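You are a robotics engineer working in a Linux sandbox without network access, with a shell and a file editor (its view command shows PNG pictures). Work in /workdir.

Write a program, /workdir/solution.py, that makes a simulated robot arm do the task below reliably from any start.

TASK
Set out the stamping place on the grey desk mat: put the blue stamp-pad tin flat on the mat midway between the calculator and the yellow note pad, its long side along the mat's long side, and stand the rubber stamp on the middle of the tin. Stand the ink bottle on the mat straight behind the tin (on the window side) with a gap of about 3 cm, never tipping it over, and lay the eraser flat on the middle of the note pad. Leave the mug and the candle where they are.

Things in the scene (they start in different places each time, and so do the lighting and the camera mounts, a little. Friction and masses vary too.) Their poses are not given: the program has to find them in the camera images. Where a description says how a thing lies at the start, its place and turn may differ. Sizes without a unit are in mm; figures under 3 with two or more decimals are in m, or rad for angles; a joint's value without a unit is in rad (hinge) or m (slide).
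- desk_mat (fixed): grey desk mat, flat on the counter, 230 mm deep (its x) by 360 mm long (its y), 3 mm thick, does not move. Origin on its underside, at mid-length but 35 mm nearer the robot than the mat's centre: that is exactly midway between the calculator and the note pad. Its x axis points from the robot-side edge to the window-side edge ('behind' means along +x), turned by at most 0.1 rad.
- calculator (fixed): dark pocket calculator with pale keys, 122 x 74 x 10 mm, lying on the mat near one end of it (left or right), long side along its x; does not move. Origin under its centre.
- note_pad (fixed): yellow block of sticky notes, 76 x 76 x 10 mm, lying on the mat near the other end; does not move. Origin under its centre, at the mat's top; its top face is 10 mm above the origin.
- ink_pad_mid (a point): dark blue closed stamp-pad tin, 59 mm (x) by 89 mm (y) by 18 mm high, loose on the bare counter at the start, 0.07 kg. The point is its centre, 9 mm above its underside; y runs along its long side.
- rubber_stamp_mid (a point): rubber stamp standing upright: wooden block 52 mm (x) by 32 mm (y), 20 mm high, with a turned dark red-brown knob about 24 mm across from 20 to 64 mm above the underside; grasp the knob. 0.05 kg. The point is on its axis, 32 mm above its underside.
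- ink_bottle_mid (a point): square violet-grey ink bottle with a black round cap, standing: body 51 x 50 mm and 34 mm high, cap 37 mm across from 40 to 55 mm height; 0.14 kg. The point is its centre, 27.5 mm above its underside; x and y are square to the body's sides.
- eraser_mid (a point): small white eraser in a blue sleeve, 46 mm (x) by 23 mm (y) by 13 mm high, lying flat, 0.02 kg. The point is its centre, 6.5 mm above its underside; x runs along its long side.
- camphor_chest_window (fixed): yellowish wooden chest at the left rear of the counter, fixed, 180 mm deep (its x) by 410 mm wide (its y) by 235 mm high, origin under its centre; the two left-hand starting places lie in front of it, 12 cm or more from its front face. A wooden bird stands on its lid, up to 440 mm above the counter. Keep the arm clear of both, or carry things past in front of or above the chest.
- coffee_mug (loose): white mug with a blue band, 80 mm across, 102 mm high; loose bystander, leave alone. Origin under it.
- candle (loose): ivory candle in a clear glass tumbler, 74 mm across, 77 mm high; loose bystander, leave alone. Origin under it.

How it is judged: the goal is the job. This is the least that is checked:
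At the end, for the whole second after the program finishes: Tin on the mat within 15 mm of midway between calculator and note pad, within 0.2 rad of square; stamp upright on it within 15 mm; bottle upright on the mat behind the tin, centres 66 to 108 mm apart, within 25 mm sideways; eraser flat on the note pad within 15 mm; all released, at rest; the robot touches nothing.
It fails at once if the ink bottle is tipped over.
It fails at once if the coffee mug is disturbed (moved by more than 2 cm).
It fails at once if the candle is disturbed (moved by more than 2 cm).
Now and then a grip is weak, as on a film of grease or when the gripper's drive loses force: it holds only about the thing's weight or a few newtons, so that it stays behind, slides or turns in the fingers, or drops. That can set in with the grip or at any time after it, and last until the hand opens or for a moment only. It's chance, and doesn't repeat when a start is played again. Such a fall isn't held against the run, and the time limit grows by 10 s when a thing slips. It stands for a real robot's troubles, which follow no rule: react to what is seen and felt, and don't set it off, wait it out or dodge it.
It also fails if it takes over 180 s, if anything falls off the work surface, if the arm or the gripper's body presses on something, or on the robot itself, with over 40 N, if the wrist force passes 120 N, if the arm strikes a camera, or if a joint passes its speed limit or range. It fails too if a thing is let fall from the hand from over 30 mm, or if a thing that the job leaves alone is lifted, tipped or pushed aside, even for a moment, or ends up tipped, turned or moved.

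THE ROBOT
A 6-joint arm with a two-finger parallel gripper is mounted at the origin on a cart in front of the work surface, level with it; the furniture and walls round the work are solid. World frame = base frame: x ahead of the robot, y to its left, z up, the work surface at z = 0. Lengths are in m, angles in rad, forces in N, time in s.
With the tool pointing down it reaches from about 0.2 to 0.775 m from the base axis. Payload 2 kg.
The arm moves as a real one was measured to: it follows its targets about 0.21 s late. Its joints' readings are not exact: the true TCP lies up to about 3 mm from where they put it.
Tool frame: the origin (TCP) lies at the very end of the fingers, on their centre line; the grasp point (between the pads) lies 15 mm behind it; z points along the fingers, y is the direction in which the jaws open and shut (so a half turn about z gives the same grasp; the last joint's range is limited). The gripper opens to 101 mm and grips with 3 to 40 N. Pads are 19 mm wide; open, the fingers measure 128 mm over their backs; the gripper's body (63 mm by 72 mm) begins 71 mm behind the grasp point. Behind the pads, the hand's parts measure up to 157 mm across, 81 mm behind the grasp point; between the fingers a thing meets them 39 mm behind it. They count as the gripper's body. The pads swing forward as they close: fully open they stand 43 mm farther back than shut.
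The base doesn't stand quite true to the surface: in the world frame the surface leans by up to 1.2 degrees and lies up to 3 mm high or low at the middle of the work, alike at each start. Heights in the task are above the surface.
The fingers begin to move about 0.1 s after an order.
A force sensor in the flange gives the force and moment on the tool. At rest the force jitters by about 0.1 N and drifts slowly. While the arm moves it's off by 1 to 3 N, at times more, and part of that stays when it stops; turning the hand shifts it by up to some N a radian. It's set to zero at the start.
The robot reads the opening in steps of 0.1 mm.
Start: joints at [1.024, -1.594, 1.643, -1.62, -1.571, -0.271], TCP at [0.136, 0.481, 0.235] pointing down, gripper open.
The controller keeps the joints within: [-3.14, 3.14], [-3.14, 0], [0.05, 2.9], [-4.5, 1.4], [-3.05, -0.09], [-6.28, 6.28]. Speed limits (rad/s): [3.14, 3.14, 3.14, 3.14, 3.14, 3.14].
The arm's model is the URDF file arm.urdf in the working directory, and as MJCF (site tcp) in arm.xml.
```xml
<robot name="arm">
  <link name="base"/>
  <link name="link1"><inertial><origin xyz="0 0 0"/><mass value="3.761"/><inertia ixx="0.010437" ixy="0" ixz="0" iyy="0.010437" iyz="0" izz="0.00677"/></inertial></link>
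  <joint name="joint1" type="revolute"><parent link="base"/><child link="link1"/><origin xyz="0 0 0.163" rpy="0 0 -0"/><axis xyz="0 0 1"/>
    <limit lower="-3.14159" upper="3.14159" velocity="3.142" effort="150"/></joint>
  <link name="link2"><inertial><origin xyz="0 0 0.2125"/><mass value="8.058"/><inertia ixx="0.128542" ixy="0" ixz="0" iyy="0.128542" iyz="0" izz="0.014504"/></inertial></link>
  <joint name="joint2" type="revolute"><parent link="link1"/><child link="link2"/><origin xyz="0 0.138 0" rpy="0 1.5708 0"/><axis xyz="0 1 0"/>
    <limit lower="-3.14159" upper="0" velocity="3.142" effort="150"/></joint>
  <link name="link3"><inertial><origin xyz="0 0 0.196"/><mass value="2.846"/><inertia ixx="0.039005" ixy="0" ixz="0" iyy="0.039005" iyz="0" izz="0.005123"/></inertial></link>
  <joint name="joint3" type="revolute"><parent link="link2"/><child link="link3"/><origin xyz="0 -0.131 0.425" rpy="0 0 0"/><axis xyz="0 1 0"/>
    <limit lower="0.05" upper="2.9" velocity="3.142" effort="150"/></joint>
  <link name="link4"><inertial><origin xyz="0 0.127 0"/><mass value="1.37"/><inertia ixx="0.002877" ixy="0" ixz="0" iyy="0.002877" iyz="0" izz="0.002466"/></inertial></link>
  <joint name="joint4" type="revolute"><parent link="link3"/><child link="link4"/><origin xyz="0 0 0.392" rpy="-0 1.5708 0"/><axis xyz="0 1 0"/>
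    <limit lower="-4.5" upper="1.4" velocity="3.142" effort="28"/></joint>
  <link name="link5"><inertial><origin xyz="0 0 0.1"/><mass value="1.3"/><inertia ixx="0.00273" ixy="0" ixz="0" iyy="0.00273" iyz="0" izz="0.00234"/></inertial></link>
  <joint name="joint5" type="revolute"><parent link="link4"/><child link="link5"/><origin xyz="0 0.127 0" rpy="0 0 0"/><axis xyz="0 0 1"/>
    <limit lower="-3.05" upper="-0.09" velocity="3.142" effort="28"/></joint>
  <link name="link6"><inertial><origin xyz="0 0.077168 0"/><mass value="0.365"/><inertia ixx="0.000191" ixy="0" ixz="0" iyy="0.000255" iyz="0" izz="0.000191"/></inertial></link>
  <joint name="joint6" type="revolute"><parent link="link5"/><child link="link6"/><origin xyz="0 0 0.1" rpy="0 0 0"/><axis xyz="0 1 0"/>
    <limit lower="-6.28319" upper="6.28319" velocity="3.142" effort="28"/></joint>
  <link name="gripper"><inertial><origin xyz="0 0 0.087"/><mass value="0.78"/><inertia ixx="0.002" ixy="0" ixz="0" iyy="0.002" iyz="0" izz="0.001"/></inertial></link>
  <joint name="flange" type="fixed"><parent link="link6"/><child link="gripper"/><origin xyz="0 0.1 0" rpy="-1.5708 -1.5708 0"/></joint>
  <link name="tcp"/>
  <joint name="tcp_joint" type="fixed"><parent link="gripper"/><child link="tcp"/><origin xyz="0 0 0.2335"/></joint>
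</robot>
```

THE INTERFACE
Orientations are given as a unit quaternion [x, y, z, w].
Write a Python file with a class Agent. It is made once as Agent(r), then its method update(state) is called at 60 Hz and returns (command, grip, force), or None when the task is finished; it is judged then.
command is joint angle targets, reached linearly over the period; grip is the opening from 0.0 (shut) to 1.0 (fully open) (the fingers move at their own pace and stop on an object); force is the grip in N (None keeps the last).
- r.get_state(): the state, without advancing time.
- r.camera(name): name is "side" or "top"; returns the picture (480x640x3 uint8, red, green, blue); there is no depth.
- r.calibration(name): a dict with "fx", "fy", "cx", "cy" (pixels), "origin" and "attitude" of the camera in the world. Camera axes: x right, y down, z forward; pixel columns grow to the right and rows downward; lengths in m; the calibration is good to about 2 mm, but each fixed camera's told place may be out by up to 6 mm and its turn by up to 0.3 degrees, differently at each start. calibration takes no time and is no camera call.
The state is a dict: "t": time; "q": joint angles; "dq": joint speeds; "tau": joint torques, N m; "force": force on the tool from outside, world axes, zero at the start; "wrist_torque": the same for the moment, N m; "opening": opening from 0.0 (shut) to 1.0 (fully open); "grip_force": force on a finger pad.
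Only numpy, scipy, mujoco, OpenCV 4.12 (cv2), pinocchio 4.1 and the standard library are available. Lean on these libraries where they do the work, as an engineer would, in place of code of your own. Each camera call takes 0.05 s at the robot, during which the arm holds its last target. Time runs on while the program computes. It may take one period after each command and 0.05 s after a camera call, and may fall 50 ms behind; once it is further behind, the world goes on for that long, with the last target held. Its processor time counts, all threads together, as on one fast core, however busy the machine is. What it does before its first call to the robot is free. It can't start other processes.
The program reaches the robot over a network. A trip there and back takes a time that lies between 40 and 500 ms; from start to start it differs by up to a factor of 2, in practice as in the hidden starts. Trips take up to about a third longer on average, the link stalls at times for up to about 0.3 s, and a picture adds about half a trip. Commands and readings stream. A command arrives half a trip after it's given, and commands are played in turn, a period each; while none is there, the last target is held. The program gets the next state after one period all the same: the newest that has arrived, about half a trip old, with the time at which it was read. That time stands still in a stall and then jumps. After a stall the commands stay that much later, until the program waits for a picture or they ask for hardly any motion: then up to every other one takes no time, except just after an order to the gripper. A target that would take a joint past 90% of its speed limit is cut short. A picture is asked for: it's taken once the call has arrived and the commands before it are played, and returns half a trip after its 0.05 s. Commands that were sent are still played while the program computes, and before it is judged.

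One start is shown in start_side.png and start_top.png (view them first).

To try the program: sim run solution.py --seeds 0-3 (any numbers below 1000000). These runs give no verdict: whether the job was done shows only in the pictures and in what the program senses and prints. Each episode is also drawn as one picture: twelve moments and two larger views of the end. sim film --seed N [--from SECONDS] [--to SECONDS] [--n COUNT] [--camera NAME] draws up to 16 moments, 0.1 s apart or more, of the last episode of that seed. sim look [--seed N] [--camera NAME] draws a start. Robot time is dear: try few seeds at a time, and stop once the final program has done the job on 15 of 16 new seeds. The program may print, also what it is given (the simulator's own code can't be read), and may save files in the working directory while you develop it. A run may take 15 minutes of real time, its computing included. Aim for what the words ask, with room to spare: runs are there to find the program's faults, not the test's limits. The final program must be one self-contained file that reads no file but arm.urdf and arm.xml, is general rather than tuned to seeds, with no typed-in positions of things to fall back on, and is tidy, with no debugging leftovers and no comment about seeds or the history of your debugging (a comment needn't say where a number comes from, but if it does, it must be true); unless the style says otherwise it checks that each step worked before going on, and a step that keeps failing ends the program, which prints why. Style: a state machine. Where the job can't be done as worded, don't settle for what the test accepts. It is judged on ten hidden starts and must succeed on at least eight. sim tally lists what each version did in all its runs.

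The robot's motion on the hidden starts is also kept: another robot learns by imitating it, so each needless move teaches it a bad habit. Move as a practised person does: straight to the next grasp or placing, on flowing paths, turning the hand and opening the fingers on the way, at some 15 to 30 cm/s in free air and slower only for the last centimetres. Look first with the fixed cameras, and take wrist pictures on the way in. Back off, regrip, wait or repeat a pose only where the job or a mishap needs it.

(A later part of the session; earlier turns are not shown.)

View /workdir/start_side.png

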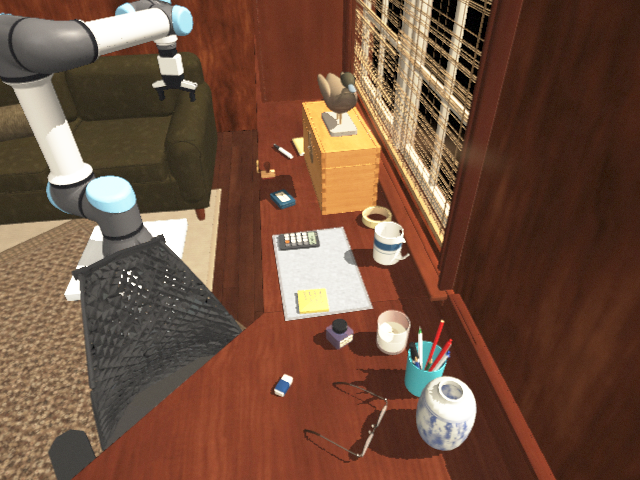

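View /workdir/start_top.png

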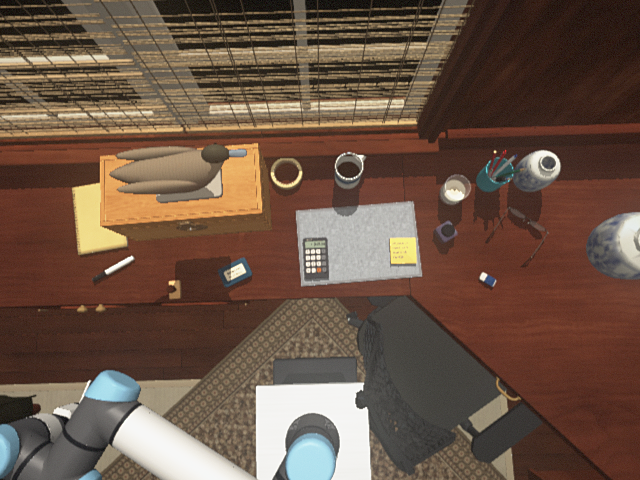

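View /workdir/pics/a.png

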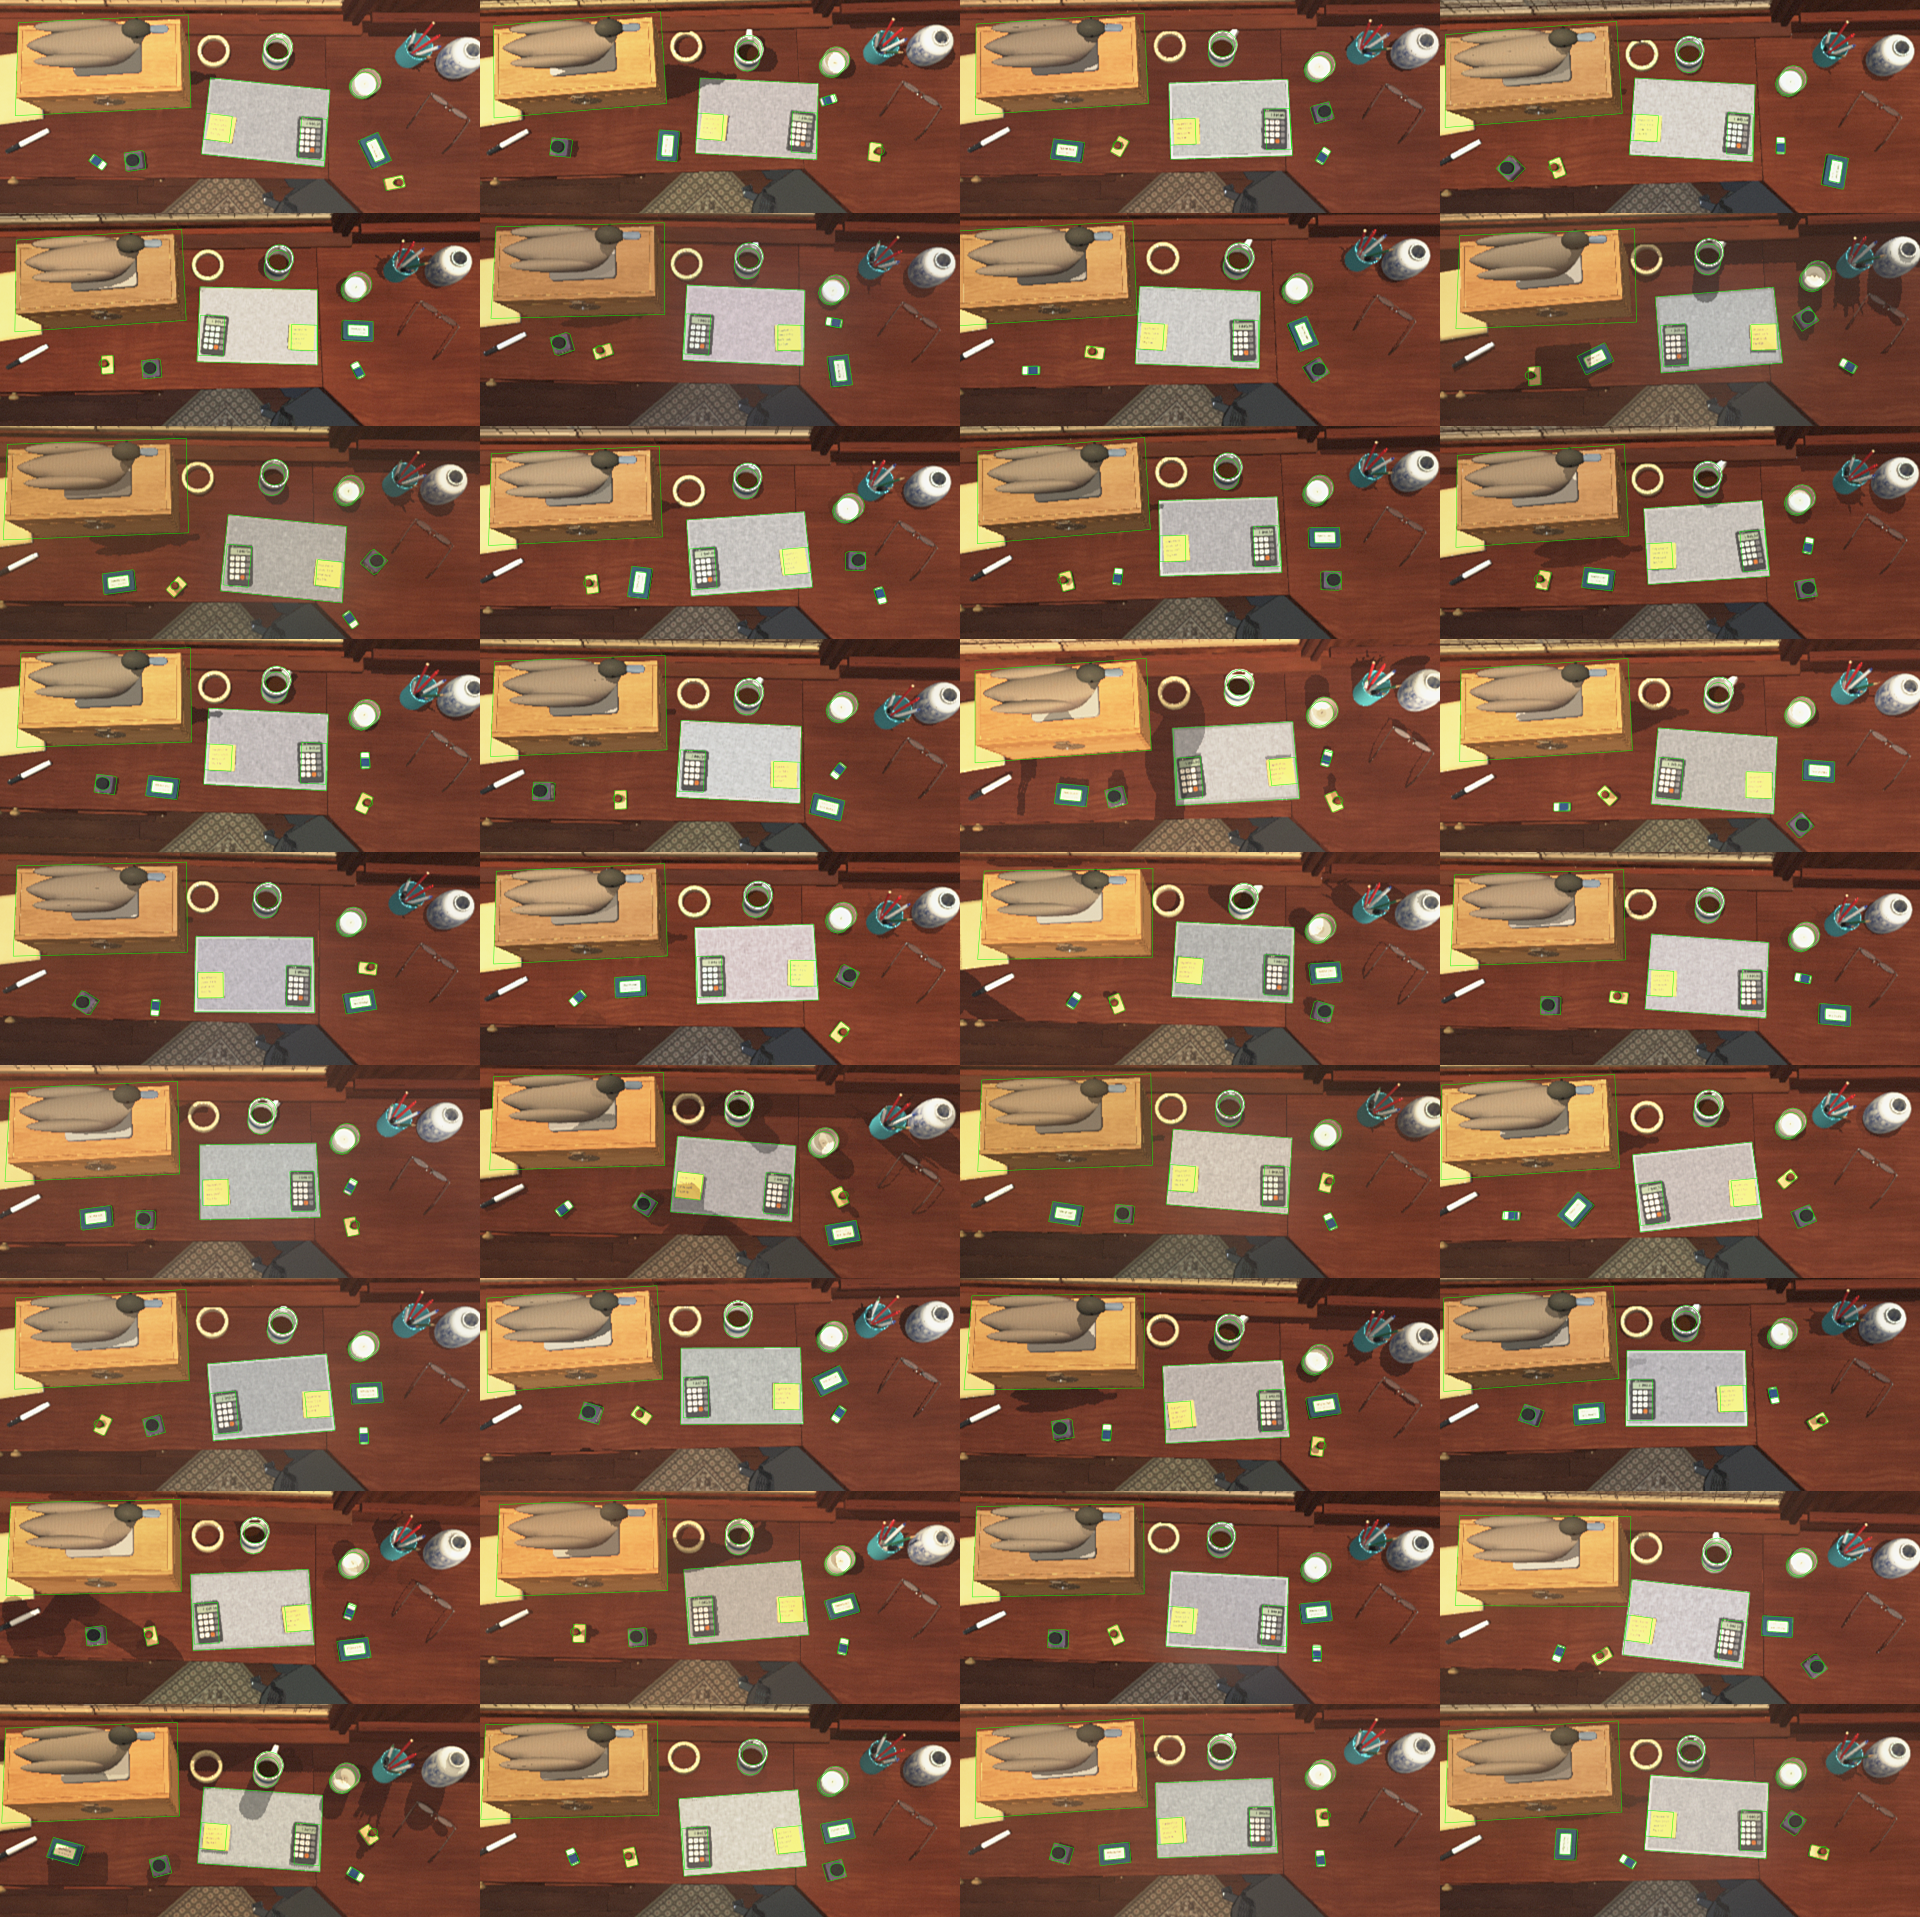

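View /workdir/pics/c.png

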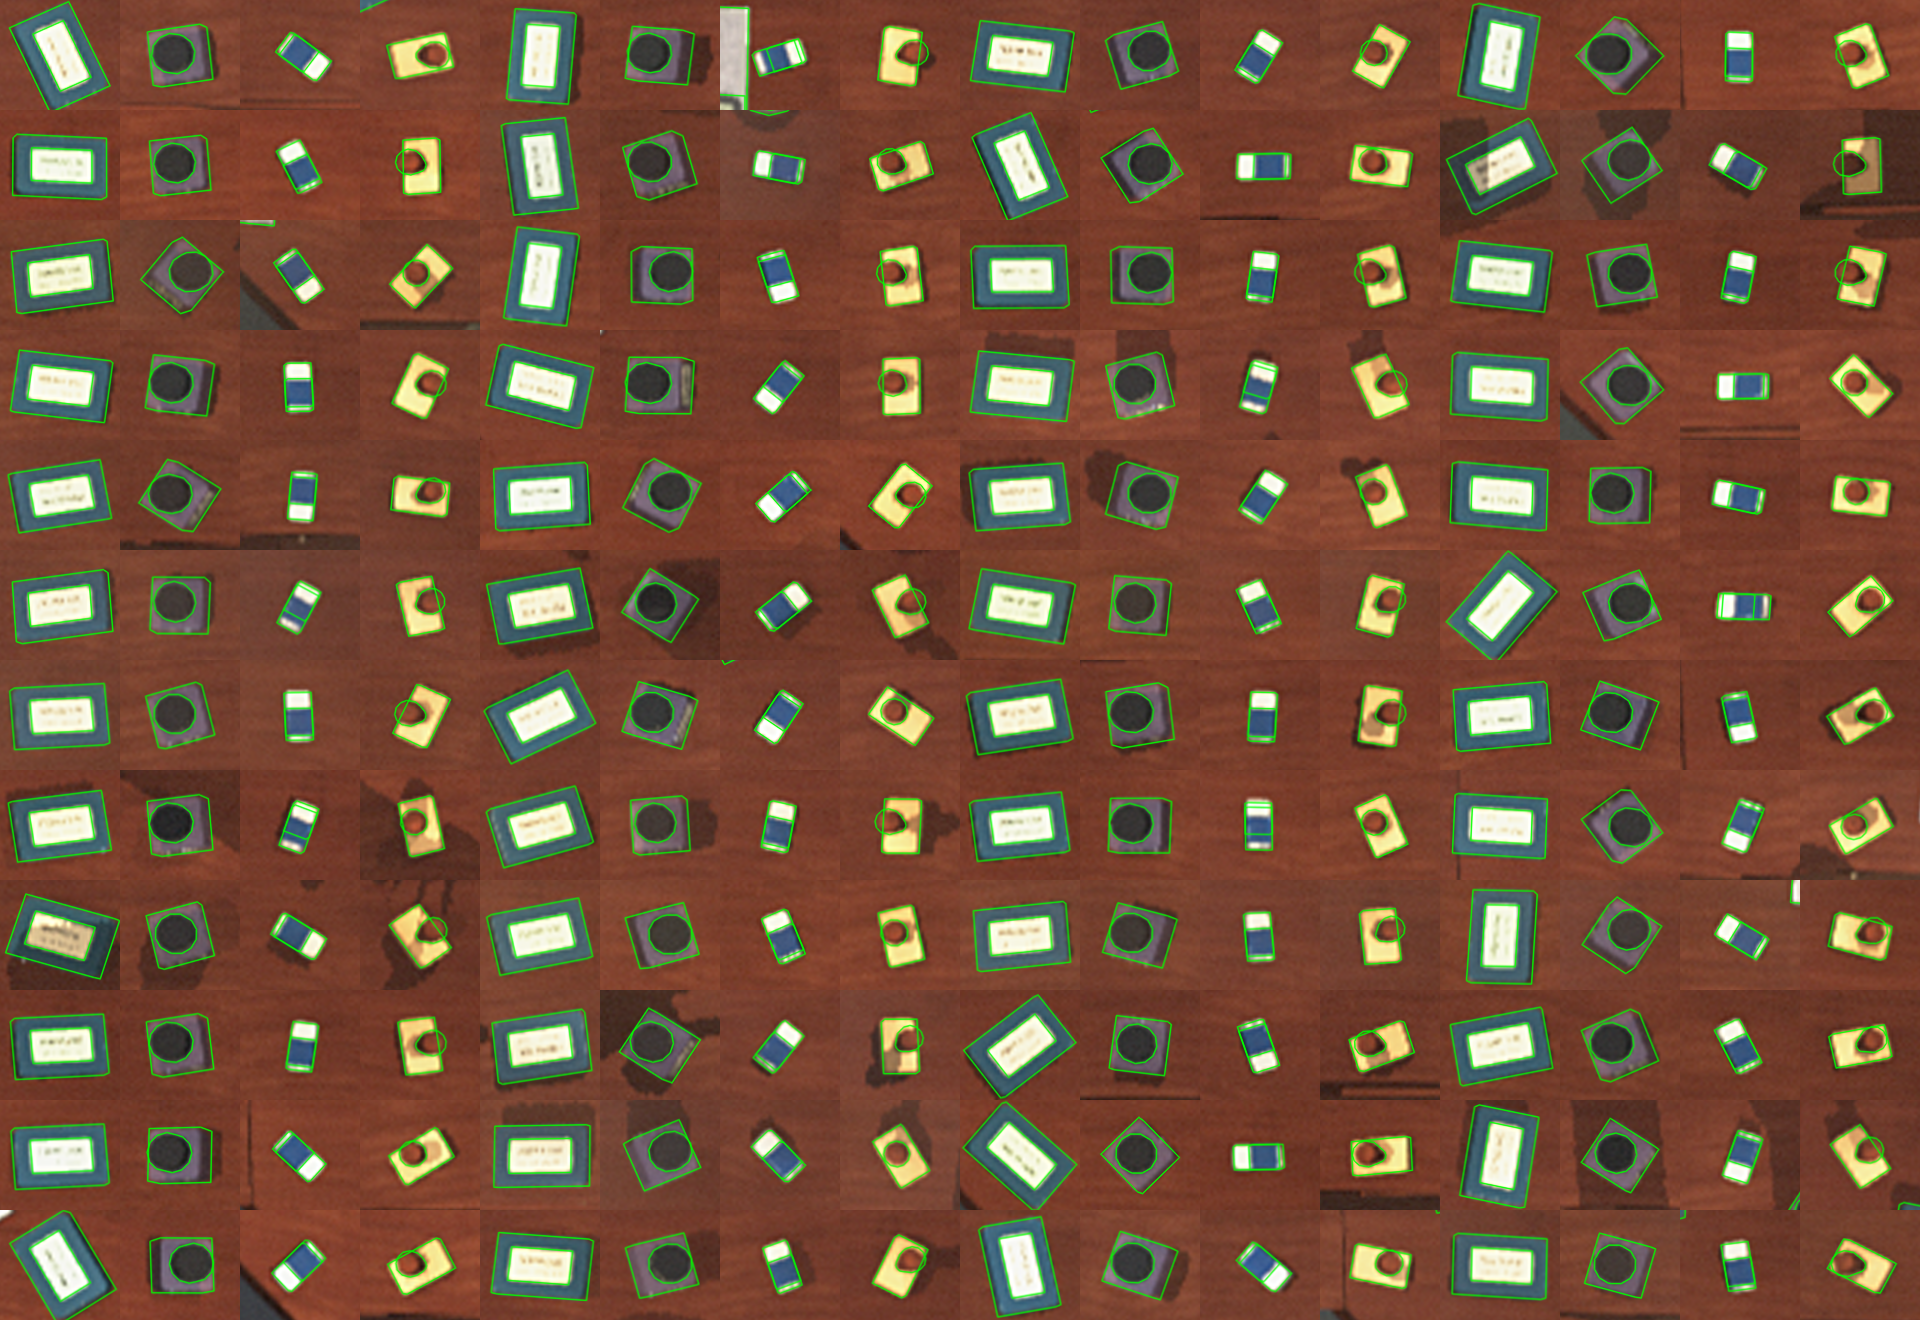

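```bash
cd /workdir; cat > dev/ed1.py <<'E'
import re
s=open('dev/p1.py').read()
def rep(a,b):
    global s
    assert s.count(a)==1,(a,s.count(a)); s=s.replace(a,b)
def between(a,b,new):
    global s
    i=s.index(a); j=s.index(b,i); s=s[:i]+new+s[j:]
between('@dataclass\nclass Model','# ---------------------------------------------------------------- seeing','''@dataclass
class Key:
    """A patch of telling colour that shows where to look for a thing."""
    test: Callable      # hue (degrees), saturation, value -> mask
    width: float
    height: float       # above the counter


@dataclass
class Model:
    """What a thing looks like."""
    size: np.ndarray    # bounding box
    period: float       # it looks the same after this turn; 0 if it is round
    parts: list         # (points of a convex solid, colour), painted in this order
    keys: list

    def obstacle(self, pose):
        return Obstacle(pose, self.size, 0.0 if self.period else self.size[0] / 2)


def hues(low, high, saturation, darkest=0, brightest=255):
    return lambda h, s, v: ((h >= low) & (h <= high) & (s > saturation)
                            & (v >= darkest) & (v <= brightest))


def greys(saturation, darkest=0, brightest=255):
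    return lambda h, s, v: (s < saturation) & (v >= darkest) & (v <= brightest)


WHITE = (240, 240, 225)
MODELS = {
    "mat": Model(MM * np.array([230, 360, 3]), np.pi,
                 [(box(230, 360, 0, 3), (185, 180, 178))],
                 [Key(lambda *hsv: greys(0.25, 75)(*hsv) | hues(48, 70, 0.25)(*hsv), 0.36, 0.003)]),
    "chest": Model(MM * np.array([180, 410, 440]), np.pi,      # as high as the bird on it
                   [(box(180, 410, 0, 235), (165, 110, 60)),
                    (box(180, 410, 235, 235), (245, 175, 95))],
                   [Key(hues(22, 46, 0.2, 110), 0.41, 0.235)]),
    "note pad": Model(MM * np.array([76, 76, 10]), np.pi / 2,
                      [(box(76, 76, 0, 10), (245, 235, 115))],
                      [Key(hues(38, 70, 0.25, 100), 0.076, 0.013)]),
    "tin": Model(MM * np.array([59, 89, 18]), np.pi,
                 [(box(59, 89, 0, 18), (50, 88, 108)), (box(33, 60, 18, 18), WHITE)],
                 [Key(hues(150, 235, 0.12, 0, 170), 0.085, 0.018),
                  Key(greys(0.3, 150), 0.055, 0.018)]),
    "bottle": Model(MM * np.array([51, 50, 55]), np.pi / 2,
                    [(box(51, 50, 0, 34), (102, 78, 105)),
                     (turned((37, 38), (37, 55)), (52, 49, 47))],
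                    [Key(greys(0.25, 0, 85), 0.037, 0.055),
                     Key(hues(240, 350, 0.08, 0, 160), 0.060, 0.034)]),
    "eraser": Model(MM * np.array([46, 23, 13]), 2 * np.pi,
                    [(box(46, 23, 0, 13), WHITE), (box(26, 23.5, 0, 13, -5.5), (45, 72, 135))],
                    [Key(hues(210, 250, 0.28), 0.024, 0.013),
                     Key(hues(180, 280, 0.12, 0, 180), 0.024, 0.013)]),
    "stamp": Model(MM * np.array([52, 32, 64]), np.pi,
                   [(box(52, 32, 6, 20), (245, 205, 130)),
                    (turned((13, 20), (24, 50), (24, 58), (14, 64)), (105, 45, 32))],
                   [Key(hues(24, 58, 0.25, 110), 0.048, 0.020),
                    Key(hues(0, 24, 0.35), 0.024, 0.055)]),
    "mug": Model(MM * np.array([80, 80, 102]), 0.0,
                 [(turned((80, 0), (80, 102)), (200, 200, 195)),
                  (turned((62, 80)), (75, 55, 42))],
                 [Key(greys(0.25, 90), 0.095, 0.070)]),
    "candle": Model(MM * np.array([74, 74, 77]), 0.0,
                    [(turned((74, 0), (74, 77)), (175, 135, 120)),
                     (turned((66, 6), (66, 50)), WHITE)],
                    [Key(greys(0.32, 140), 0.068, 0.045)]),
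}
CALCULATOR_SIZE = MM * np.array([122, 74, 10])
FOOT_RADIUS = 0.0745    # of the robot's own base
REACH = 0.775


''')
between('    def __init__(self, camera, picture, model, poses','    def layers','''    def __init__(self, camera, picture, model, poses, slack, backdrop):
        """The thing has one of the poses, give or take slack pixels. The backdrop lists the
        solids under it as (points, colour); a colour of None is taken from the picture."""
        self.camera, self.model = camera, model
        solid = np.vstack([points for points, _ in model.parts])
        outline = camera.project(transform(solid, poses)).reshape(-1, 2)
        outline = np.clip(outline, 0, np.array(picture.shape[1::-1]) - 1)
        low = np.maximum(outline.min(0) - slack - 5, 0).astype(int)
        high = (outline.max(0) + slack + 6).astype(int)
        patch = np.ascontiguousarray(picture[low[1]:high[1], low[0]:high[0]])
        shape = patch.shape[:2]
        inside = np.zeros(shape, np.uint8)
        cv2.fillConvexPoly(inside, cv2.convexHull(np.round(outline - low).astype(np.int32)), 1)
        region = distance_transform_edt(1 - inside) <= slack
        pixels = np.indices(shape, float)[::-1].reshape(2, -1) + low[:, None]
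        smooth = cv2.medianBlur(patch, 3).astype(float)

        def carried_in(area):
            """The colours that an area has outside the region, continued into the region."""
            source = area & ~region if np.any(area & ~region) else ~region
            return smooth[tuple(distance_transform_edt(~source, return_indices=True)[1])]

        covers = [self.coverage(points, pixels).reshape(shape) for points, _ in backdrop]
        ground = carried_in(sum(covers, np.zeros(shape)) == 0)
        for index, (cover, (_, colour)) in enumerate(zip(covers, backdrop)):
            if cover.any():
                if colour is None:
                    colour = carried_in(cover - sum(covers[index + 1:]) == 1)
                ground += cover[..., None] * (colour - ground)
        self.pixels = pixels[:, region.ravel()]
        self.seen, self.ground = patch[region].astype(float), ground[region]
        self.usual_colours = np.array([colour for _, colour in model.parts], float)
        self.colours = self.usual_colours

    def coverage(self, points, pixels):
        """The share of each pixel that a convex solid covers."""
        corners = self.camera.project(points)
        hull = corners[cv2.convexHull(corners.astype(np.float32), returnPoints=False).ravel()]
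        edges = np.roll(hull, -1, 0) - hull
        normals = edges[:, ::-1] * [1, -1] / np.linalg.norm(edges, axis=1, keepdims=True)
        distance = (normals @ pixels - np.sum(normals * hull, 1, keepdims=True)).max(0)
        return np.clip(0.5 - distance / self.EDGE_BLUR, 0, 1)

''')
rep('self.coverage(transform(points, pose))','self.coverage(transform(points, pose), self.pixels)')
between('    def colour_map','    def find_foot','''    def colour_map(self, key):
        """Where on the grid the picture has a key's colour."""
        plane = np.dstack([self.GRID, counter_height(self.GRID) + key.height])
        plan = self.camera.sample(cv2.GaussianBlur(self.picture, (3, 3), 0.6), plane)
        hsv = cv2.cvtColor(plan.astype(np.float32), cv2.COLOR_RGB2HSV)
        return key.test(*cv2.split(hsv)).astype(np.float32)

    def candidates(self, key, area):
        """Places in an area of the grid with a patch like the key, best first."""
        mask = self.colour_map(key) * area
        width = int(key.width / self.CELL) | 1
        response = cv2.blur(mask, (width,) * 2) - 1.5 * cv2.blur(mask, (2 * width + 1,) * 2)
        response = cv2.blur(response, (width // 2 | 1,) * 2)
        for _ in range(6):
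            _, peak, _, (column, row) = cv2.minMaxLoc(response)
            if peak < 0.03:
                return
            yield self.GRID[row, column]
            cv2.circle(response, (column, row), width, 0, -1)

    def fit(self, model, guesses, slack=4, backdrop=()):
        """The pose that explains the picture best, starting from some guesses, and its score."""
        rough = Fit(self.camera, self.picture, model, guesses, slack, backdrop)
        pose = rough.refine(max(guesses, key=rough.score))
        if model.period > np.pi:
            pose = max(pose, rough.refine(pose + [0, 0, 0, np.pi]), key=rough.score)
        fine = Fit(self.camera, self.picture, model, [pose], 3, backdrop)
        score = fine.score(pose)
        fine.adapt_colours(pose)
        return fine.refine(pose), score

    def find_large(self, name):
        """The pose of the mat or the chest, which stand nearly square to the robot."""
        model = MODELS[name]
        cells = tuple(int(size / self.CELL) | 1 for size in model.size[1::-1])
        filled = cv2.blur(self.colour_map(model.keys[0]), cells, borderType=cv2.BORDER_CONSTANT)
        column, row = cv2.minMaxLoc(filled)[3]
        xy = self.GRID[row, column]
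        guesses = [np.r_[xy, counter_height(xy), yaw] for yaw in (-0.07, 0, 0.07)]
        pose, score = self.fit(model, guesses, slack=8)
        if score < self.FAIR_SCORE:
            raise JobFailed(f"the {name} is not to be seen")
        return pose

''')
rep('    GOOD_SCORE = 0.45','    FAIR_SCORE, GOOD_SCORE = 0.42, 0.65')
between('        self.seen = {"mat"','        for name in ("note pad", "candle"','''        self.seen = {name: top.find_large(name) for name in ("mat", "chest")}   # uncorrected
''')
rep('side.fit(MODELS[name], [self.seen[name]], slack=6)','side.fit(MODELS[name], [self.seen[name]], 6, self.backdrop(name))')
rep('[self.chest] + [s for name, s in solids','[solid for name, solid in solids')
between('    def locate','    def expect','''    def backdrop(self, name):
        """The flat things that may show round the named thing."""
        return [(transform(points, self.seen[other]), colour if other == "tin" else None)
                for other in ("mat", "note pad", "tin") if other != name and other in self.seen
                for points, colour in MODELS[other].parts]

    def places(self, view, name):
        """Where to look for a thing: where it last was, then wherever its colours show."""
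        if name in self.seen:
            yield self.seen[name][:2]
        distance = np.linalg.norm(view.GRID, axis=-1)
        area = distance < REACH
        if name in ("mug", "candle"):
            area = distance < REACH + 0.15
            for solid in self.solids(self.seen).values():
                area &= solid.outline_distance(view.GRID) > 0
        for key in MODELS[name].keys:
            yield from view.candidates(key, area)

    def locate(self, view, name):
        """Find a thing in the top view; False if it is nowhere to be seen right way up."""
        model, best = MODELS[name], View.FAIR_SCORE
        yaws = np.arange(0, model.period, np.pi / 8) if model.period else [0.0]
        for xy in self.places(view, name):
            guesses = [np.r_[xy, self.support(name, xy), yaw] for yaw in yaws]
            pose, score = view.fit(model, guesses, backdrop=self.backdrop(name))
            if score > best:
                self.seen[name], best = pose, score
            if best > View.GOOD_SCORE:
                break
        return best > View.FAIR_SCORE

''')
open('dev/p1.py','w').write(s)
E
python dev/ed1.py; sed -i "s/(sc.chest,sc.solids(sc.seen)\['calculator'\])/[sc.solids(sc.seen)['calculator']]/; s/r\[1\]>.45/r[1]>.6/" dev/tv.py; python dev/tv.py p1 | sed -E 's/mug-[0-9]+ //g'
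```

```text
0 0.51s mat94 che67 not84 can96 mug73 tin94 bot79 era87 sta87 |not53 |tin84 |bot25 |era36 |sta72 [3.9 1.9] [-3.7 -1.5]
1 0.49s mat92 che59 not95 can94 mug65 tin93 bot81 era89 sta87 |not83 |tin88 |bot44 |era74 |sta78 [-3.2  7.8] [ 3.3 -7.4]
2 0.36s mat93 che76 not83 can95 mug69 tin94 bot83 era89 sta91 |not58 |tin84 |bot42 |era63 |sta81 [5.2 2.1] [-4.7 -0.8]
3 0.37s mat93 che59 not89 can96 mug67 tin95 bot87 era90 sta92 |not63 |tin85 |bot56 |era75 |sta75 [ 0.3 -5.1] [-1.   4.7]
4 0.46s mat94 che74 not81 can95 mug62 mug34 tin95 bot79 era87 sta87 |not53 |tin81 |bot11 |era80 |sta73 [-4.1  4.1] [ 5.  -3.5]
5 0.44s mat92 che73 not85 can93 mug58 tin95 bot87 era88 sta89 |not64 |tin89 |bot49 |era79 |sta73 [0.7 1.9] [ 0.2 -1.4]
6 0.43s mat94 che66 not86 can94 mug57 mug30 tin95 bot81 era87 sta92 |not58 |tin91 |bot53 |era75 |sta77 [ 0.3 -3.3] [-0.5  3.1]
7 0.47s mat94 che73 not89 can95 mug59 mug36 tin95 bot84 era89 sta89 |not52 |tin84 |bot52 |era55 |sta63 [ 2.7 -0.7] [-2.8  0.6]
99 0.42s mat93 che69 not88 can86 mug52 tin90 bot79 era86 sta78 |not65 |tin91 |bot53 |era82 |sta85 [ 3.3 -1.4] [-4.1 -0.2]
100 0.47s mat92 che69 not94 can91 mug0 mug59 tin92 bot72 era85 sta93 |not57 |tin86 |bot55 |era76 |sta72 [ 5.9 -3.5] [-5.7  2.5]
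101 0.50s mat93 che73 not88 can93 mug59 mug20 tin95 bot89 era86 sta86 |not72 |tin81 |bot43 |era82 |sta23 [ 7.3 -0.5] [-7.1  0.1]
102 0.46s mat91 che67 not83 can95 mug66 tin93 bot85 era88 sta89 |not62 |tin79 |bot10 |era69 |sta51 [-8.9  2.5] [ 6.2 -1.5]
103 0.33s mat94 che74 not81 can95 mug65 tin96 bot87 era89 sta88 |not27 |tin84 |bot67 |era83 |sta72 [2.9 9.3] [-3.  -7.5]
104 0.38s mat94 che61 not92 can95 mug67 tin95 bot80 era90 sta94 |not77 |tin88 |bot41 |era75 |sta81 [ 1.  10.5] [-1.9 -7.8]
105 0.48s mat94 che69 not90 can94 mug59 tin96 bot83 era89 sta89 |not44 |tin84 |bot58 |era79 |sta70 [ 3.4 -3.9] [-2.6  3. ]
106 0.37s mat90 che75 not88 can95 mug72 tin95 bot86 era88 sta92 |not71 |tin87 |bot67 |era56 |sta83 [4.1 9.5] [-4.9 -8.3]
107 0.44s mat94 che71 not90 can94 mug62 mug1 tin96 bot86 era90 sta92 |not68 |tin89 |bot68 |era88 |sta81 [ 0.6 10.4] [-0.6 -7.8]
108 0.46s mat94 che74 not88 can96 mug64 mug2 tin96 bot83 era90 sta91 |not55 |tin85 |bot53 |era85 |sta79 [1.5 5.2] [-2.  -3.8]
109 0.49s mat93 che75 not89 can95 mug64 mug9 mug11 tin95 bot83 era88 sta89 |not61 |tin86 |bot37 |era78 |sta75 [ 1.5 -1.8] [-1.8  1.1]
110 0.40s mat87 che64 not83 can94 mug73 tin95 bot82 era89 sta93 |not75 |tin86 |bot50 |era87 |sta85 [3.9 5.5] [-3.4 -4.9]
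111 0.41s mat92 che78 not87 can93 mug69 tin94 bot70 era86 sta88 |not90 |tin89 |bot41 |era89 |sta86 [-4.2  8.1] [ 2.9 -5.6]
112 0.38s mat93 che67 not84 can96 mug70 tin94 bot81 era90 sta85 |not53 |tin86 |bot41 |era52 |sta76 [1.9 3.4] [-1.5 -3.1]
113 0.49s mat93 che71 not90 can96 mug62 tin95 bot84 era90 sta91 |not58 |tin86 |bot36 |era80 |sta79 [-1.8 -3.3] [0.7 3.5]
114 0.48s mat93 che75 not79 can95 mug62 mug13 mug4 tin96 bot84 era91 sta89 |not60 |tin86 |bot56 |era67 |sta80 [0.8 4.9] [-1.3 -4.1]
115 0.54s mat94 che70 not85 can95 mug61 tin96 bot-182 bot0 bot-38 bot69 era91 sta90 |not53 |tin77 |bot25 |era72 |sta71 [1.3 6.8] [-1.1 -5. ]
116 0.45s mat93 che73 not89 can94 mug53 tin92 bot78 era78 sta92 |not76 |tin91 |bot46 |era73 |sta79 [-2.7  7.9] [ 2.  -5.7]
117 0.43s mat93 che70 not89 can94 mug72 tin94 bot82 era90 sta90 |not89 |tin88 |bot72 |era72 |sta82 [ 0.4 15.4] [  0.4 -11. ]
118 0.34s mat94 che54 not87 can96 mug67 tin95 bot87 era90 sta91 |not67 |tin89 |bot59 |era74 |sta75 [2.2 4.8] [-2.3 -3.9]
119 0.49s mat93 che72 not91 can96 mug64 mug9 tin96 bot84 era92 sta92 |not58 |tin88 |bot56 |era75 |sta81 [1.8 4.9] [-2.4 -3.3]
120 0.48s mat93 che71 not87 can94 mug54 mug7 tin97 bot85 era89 sta89 |not57 |tin87 |bot62 |era77 |sta80 [1.7 2.5] [-1.4 -1.7]
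121 0.42s mat94 che66 not89 can96 mug69 tin93 bot79 era85 sta93 |not71 |tin86 |bot51 |era86 |sta81 [ 6.1 -4.7] [-5.7  3.2]
122 0.47s mat93 che74 not90 can95 mug61 tin89 bot83 era89 sta91 |not67 |tin88 |bot56 |era69 |sta82 [2.5 0.9] [-2.6 -0.4]
123 0.34s mat93 che63 not86 can92 mug70 tin94 bot85 era89 sta94 |not75 |tin87 |bot44 |era55 |sta83 [1.7 0.2] [-2.2  0.4]
124 0.42s mat93 che75 not91 can95 mug61 tin94 bot86 era90 sta90 |not47 |tin84 |bot33 |era75 |sta71 [0.2 8.9] [-0.6 -6.8]
125 0.44s mat92 che73 not92 can94 mug53 tin92 bot75 era85 sta89 |not55 |tin81 |bot40 |era78 |sta75 [ 0.5 12.5] [ 0.3 -8.3]
126 0.37s mat93 che59 not84 can96 mug67 tin95 bot85 era87 sta87 |not52 |tin83 |bot40 |era59 |sta81 [0.8 0.6] [-0.8 -0.3]
127 0.40s mat93 che64 not89 can96 mug70 tin93 bot87 era87 sta92 |not54 |tin88 |bot46 |era88 |sta81 [-2.   9.8] [ 1.5 -7.3]
128 0.30s mat94 che65 not85 can96 mug67 tin95 bot82 era87 sta87 |not50 |tin86 |bot19 |era76 |sta71 [1.5 1.5] [-1.3 -1.6]
129 0.47s mat93 che77 not93 can93 mug63 tin94 bot83 era90 sta89 |not74 |tin84 |bot43 |era80 |sta81 [ 1.3 -2.5] [-1.2  2.1]
130 0.44s mat93 che68 not88 can93 mug62 mug9 tin97 bot88 era88 sta-1330 sta85 |not47 |tin85 |bot62 |era84 |sta79 [ 2.  -2.4] [-2.   2.1]
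131 0.44s mat92 che71 not94 can92 mug62 mug7 tin95 bot83 era93 sta92 |not53 |tin85 |bot41 |era60 |sta74 [ 2.5 -0. ] [-2.1  0. ]
132 0.34s mat93 che70 not89 can95 mug70 tin95 bot83 era87 sta92 |not86 |tin89 |bot56 |era83 |sta82 [ 1.1 -1.1] [-1.2  1. ]
133 0.43s mat92 che52 not89 can92 mug73 tin91 bot78 era89 sta94 |not90 |tin92 |bot63 |era90 |sta88 [ 1.8 -0.2] [-2.7 -0. ]
134 0.44s mat91 che60 not83 can95 mug5 mug64 mug25 tin94 bot82 era86 sta87 |not62 |tin87 |bot67 |era80 |sta75 [-4.   8.5] [ 2.8 -5.3]
135 0.47s mat90 che70 not91 can94 mug71 tin92 bot70 era87 sta90 |not53 |tin86 |bot34 |era82 |sta77 [4.5 1.1] [-4.5 -0.8]
136 0.43s mat93 che75 not86 can95 mug60 tin96 bot84 era90 sta91 |not54 |tin86 |bot55 |era87 |sta75 [1.4 8.2] [-1.5 -6.7]
137 0.51s mat93 che75 not82 can95 mug5 mug64 mug13 tin95 bot82 era90 sta87 |not54 |tin81 |bot0 |era48 |sta68 [2.1 0.9] [-2.2 -1.4]
138 0.45s mat93 che63 not86 can95 mug66 tin89 bot80 era83 sta90 |not76 |tin86 |bot64 |era87 |sta69 [5.8 1.8] [-5.2 -2. ]
139 0.52s mat92 che69 not80 can95 mug61 mug2 tin94 bot82 era87 sta77 |not61 |tin86 |bot39 |era73 |sta71 [-12.4   4.3] [ 9.7 -3.3]
140 0.42s mat93 che62 not91 can93 mug72 tin95 bot89 era90 sta95 |not81 |tin91 |bot79 |era87 |sta89 [-1.6 11.7] [ 0.6 -8.5]
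141 0.38s mat91 che66 not92 can91 mug71 tin85 bot88 era89 sta94 |not83 |tin82 |bot57 |era74 |sta87 [0.7 3.5] [-1.3 -2.8]
142 0.48s mat92 che76 not87 can94 mug59 tin92 bot82 era85 sta90 |not51 |tin75 |bot24 |era63 |sta66 [1.5 8.4] [-1.6 -7. ]
143 0.37s mat93 che58 not91 can96 mug68 tin92 bot82 era88 sta91 |not64 |tin86 |bot52 |era88 |sta79 [0.4 4.6] [-0.5 -2.6]
144 0.53s mat93 che47 not88 can95 mug20 mug64 tin93 bot79 era89 sta89 |not71 |tin89 |bot59 |era68 |sta84 [2.6 3.8] [-2.1 -3.1]
145 0.40s mat93 che70 not94 can95 mug58 tin95 bot84 era91 sta91 |not56 |tin70 |bot24 |era72 |sta73 [2.4 0.5] [-2.5 -0.4]
146 0.53s mat93 che55 not88 can88 mug64 tin92 bot85 era86 sta83 |not79 |tin84 |bot53 |era76 |sta84 [ 2.8 -2.8] [-2.   1.8]
147 0.44s mat93 che74 not91 can95 mug64 tin94 bot80 era88 sta87 |not75 |tin80 |bot19 |era45 |sta75 [ 0.9 -2. ] [-0.6  1.9]
148 0.37s mat93 che75 not92 can94 mug65 tin95 bot89 era90 sta91 |not65 |tin83 |bot35 |era83 |sta75 [ 0.3 11.8] [-0.5 -8.9]
149 0.49s mat93 che60 not92 can96 mug63 mug14 tin96 bot83 era89 sta89 |not73 |tin83 |bot38 |era87 |sta81 [ 1.6 12.2] [-1.6 -9.4]
150 0.36s mat93 che74 not79 can95 mug66 tin96 bot83 era93 sta90 |not37 |tin88 |bot43 |era68 |sta72 [-0.2  6. ] [-0.3 -4.3]
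151 0.35s mat90 che73 not89 can93 mug73 tin92 bot87 era90 sta91 |not87 |tin87 |bot47 |era78 |sta85 [1.2 7. ] [-1.8 -4.8]
152 0.50s mat93 che57 not90 can95 mug61 tin95 bot88 era88 sta86 |not74 |tin89 |bot38 |era72 |sta71 [-2.   0.7] [ 1.1 -0.3]
153 0.36s mat92 che57 not92 can94 mug69 tin92 bot80 era87 sta92 |not84 |tin91 |bot81 |era88 |sta83 [2.4 7.6] [-2.6 -5.9]
154 0.34s mat94 che76 not90 can95 mug77 tin94 bot90 era89 sta91 |not91 |tin90 |bot44 |era78 |sta83 [ 2.6 -0.9] [-2.1  0.8]
155 0.40s mat92 che75 not78 can94 mug59 mug23 mug52 tin94 bot83 era90 sta88 |not54 |tin71 |bot65 |era69 |sta72 [-2.3 10.3] [ 1.5 -7.6]
156 0.36s mat93 che72 not91 can95 mug73 tin94 bot87 era90 sta92 |not86 |tin91 |bot74 |era84 |sta88 [4.8 0.6] [-4.8 -0.5]
157 0.33s mat93 che52 not75 can96 mug75 tin95 bot79 era86 sta89 |not36 |tin85 |bot46 |era58 |sta76 [ 2.3 -3.7] [-2.2  3. ]
158 0.42s mat94 che54 not91 can95 mug62 mug5 tin94 bot84 era88 sta91 |not78 |tin92 |bot60 |era90 |sta80 [-0.5 10.4] [ 0.  -7.7]
159 0.52s mat92 che77 not91 can94 mug57 tin94 bot86 era86 sta88 |not87 |tin16 |bot-33 |era-103 |sta-1063 [ 4.9 12. ] [ -4.1 -11.1]
tin 68 [ 0.2 -0.2  0.1] [0.9 1.1 0.8] [3.1 4.1 3. ]
stamp 66 [-0.2  0.8 -0.5] [1.  1.2 2.8] [2.6 3.6 8. ]
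padrel 69 [  0.4 130.1   0. ] [0.5 0.8 0. ] [1.7 2.6 0. ]
note pad 40 [-0.   0.9  0.1] [0.6 8.2 1.4] [ 1.8 50.3  6.5]
eraser 59 [-0.3  0.1  0.7] [1.6 1.6 3.4] [ 9.   4.4 10.6]
bottle 14 [-0.4 -0.5  0.6] [1.6 1.7 3.3] [5.3 3.  7. ]
```

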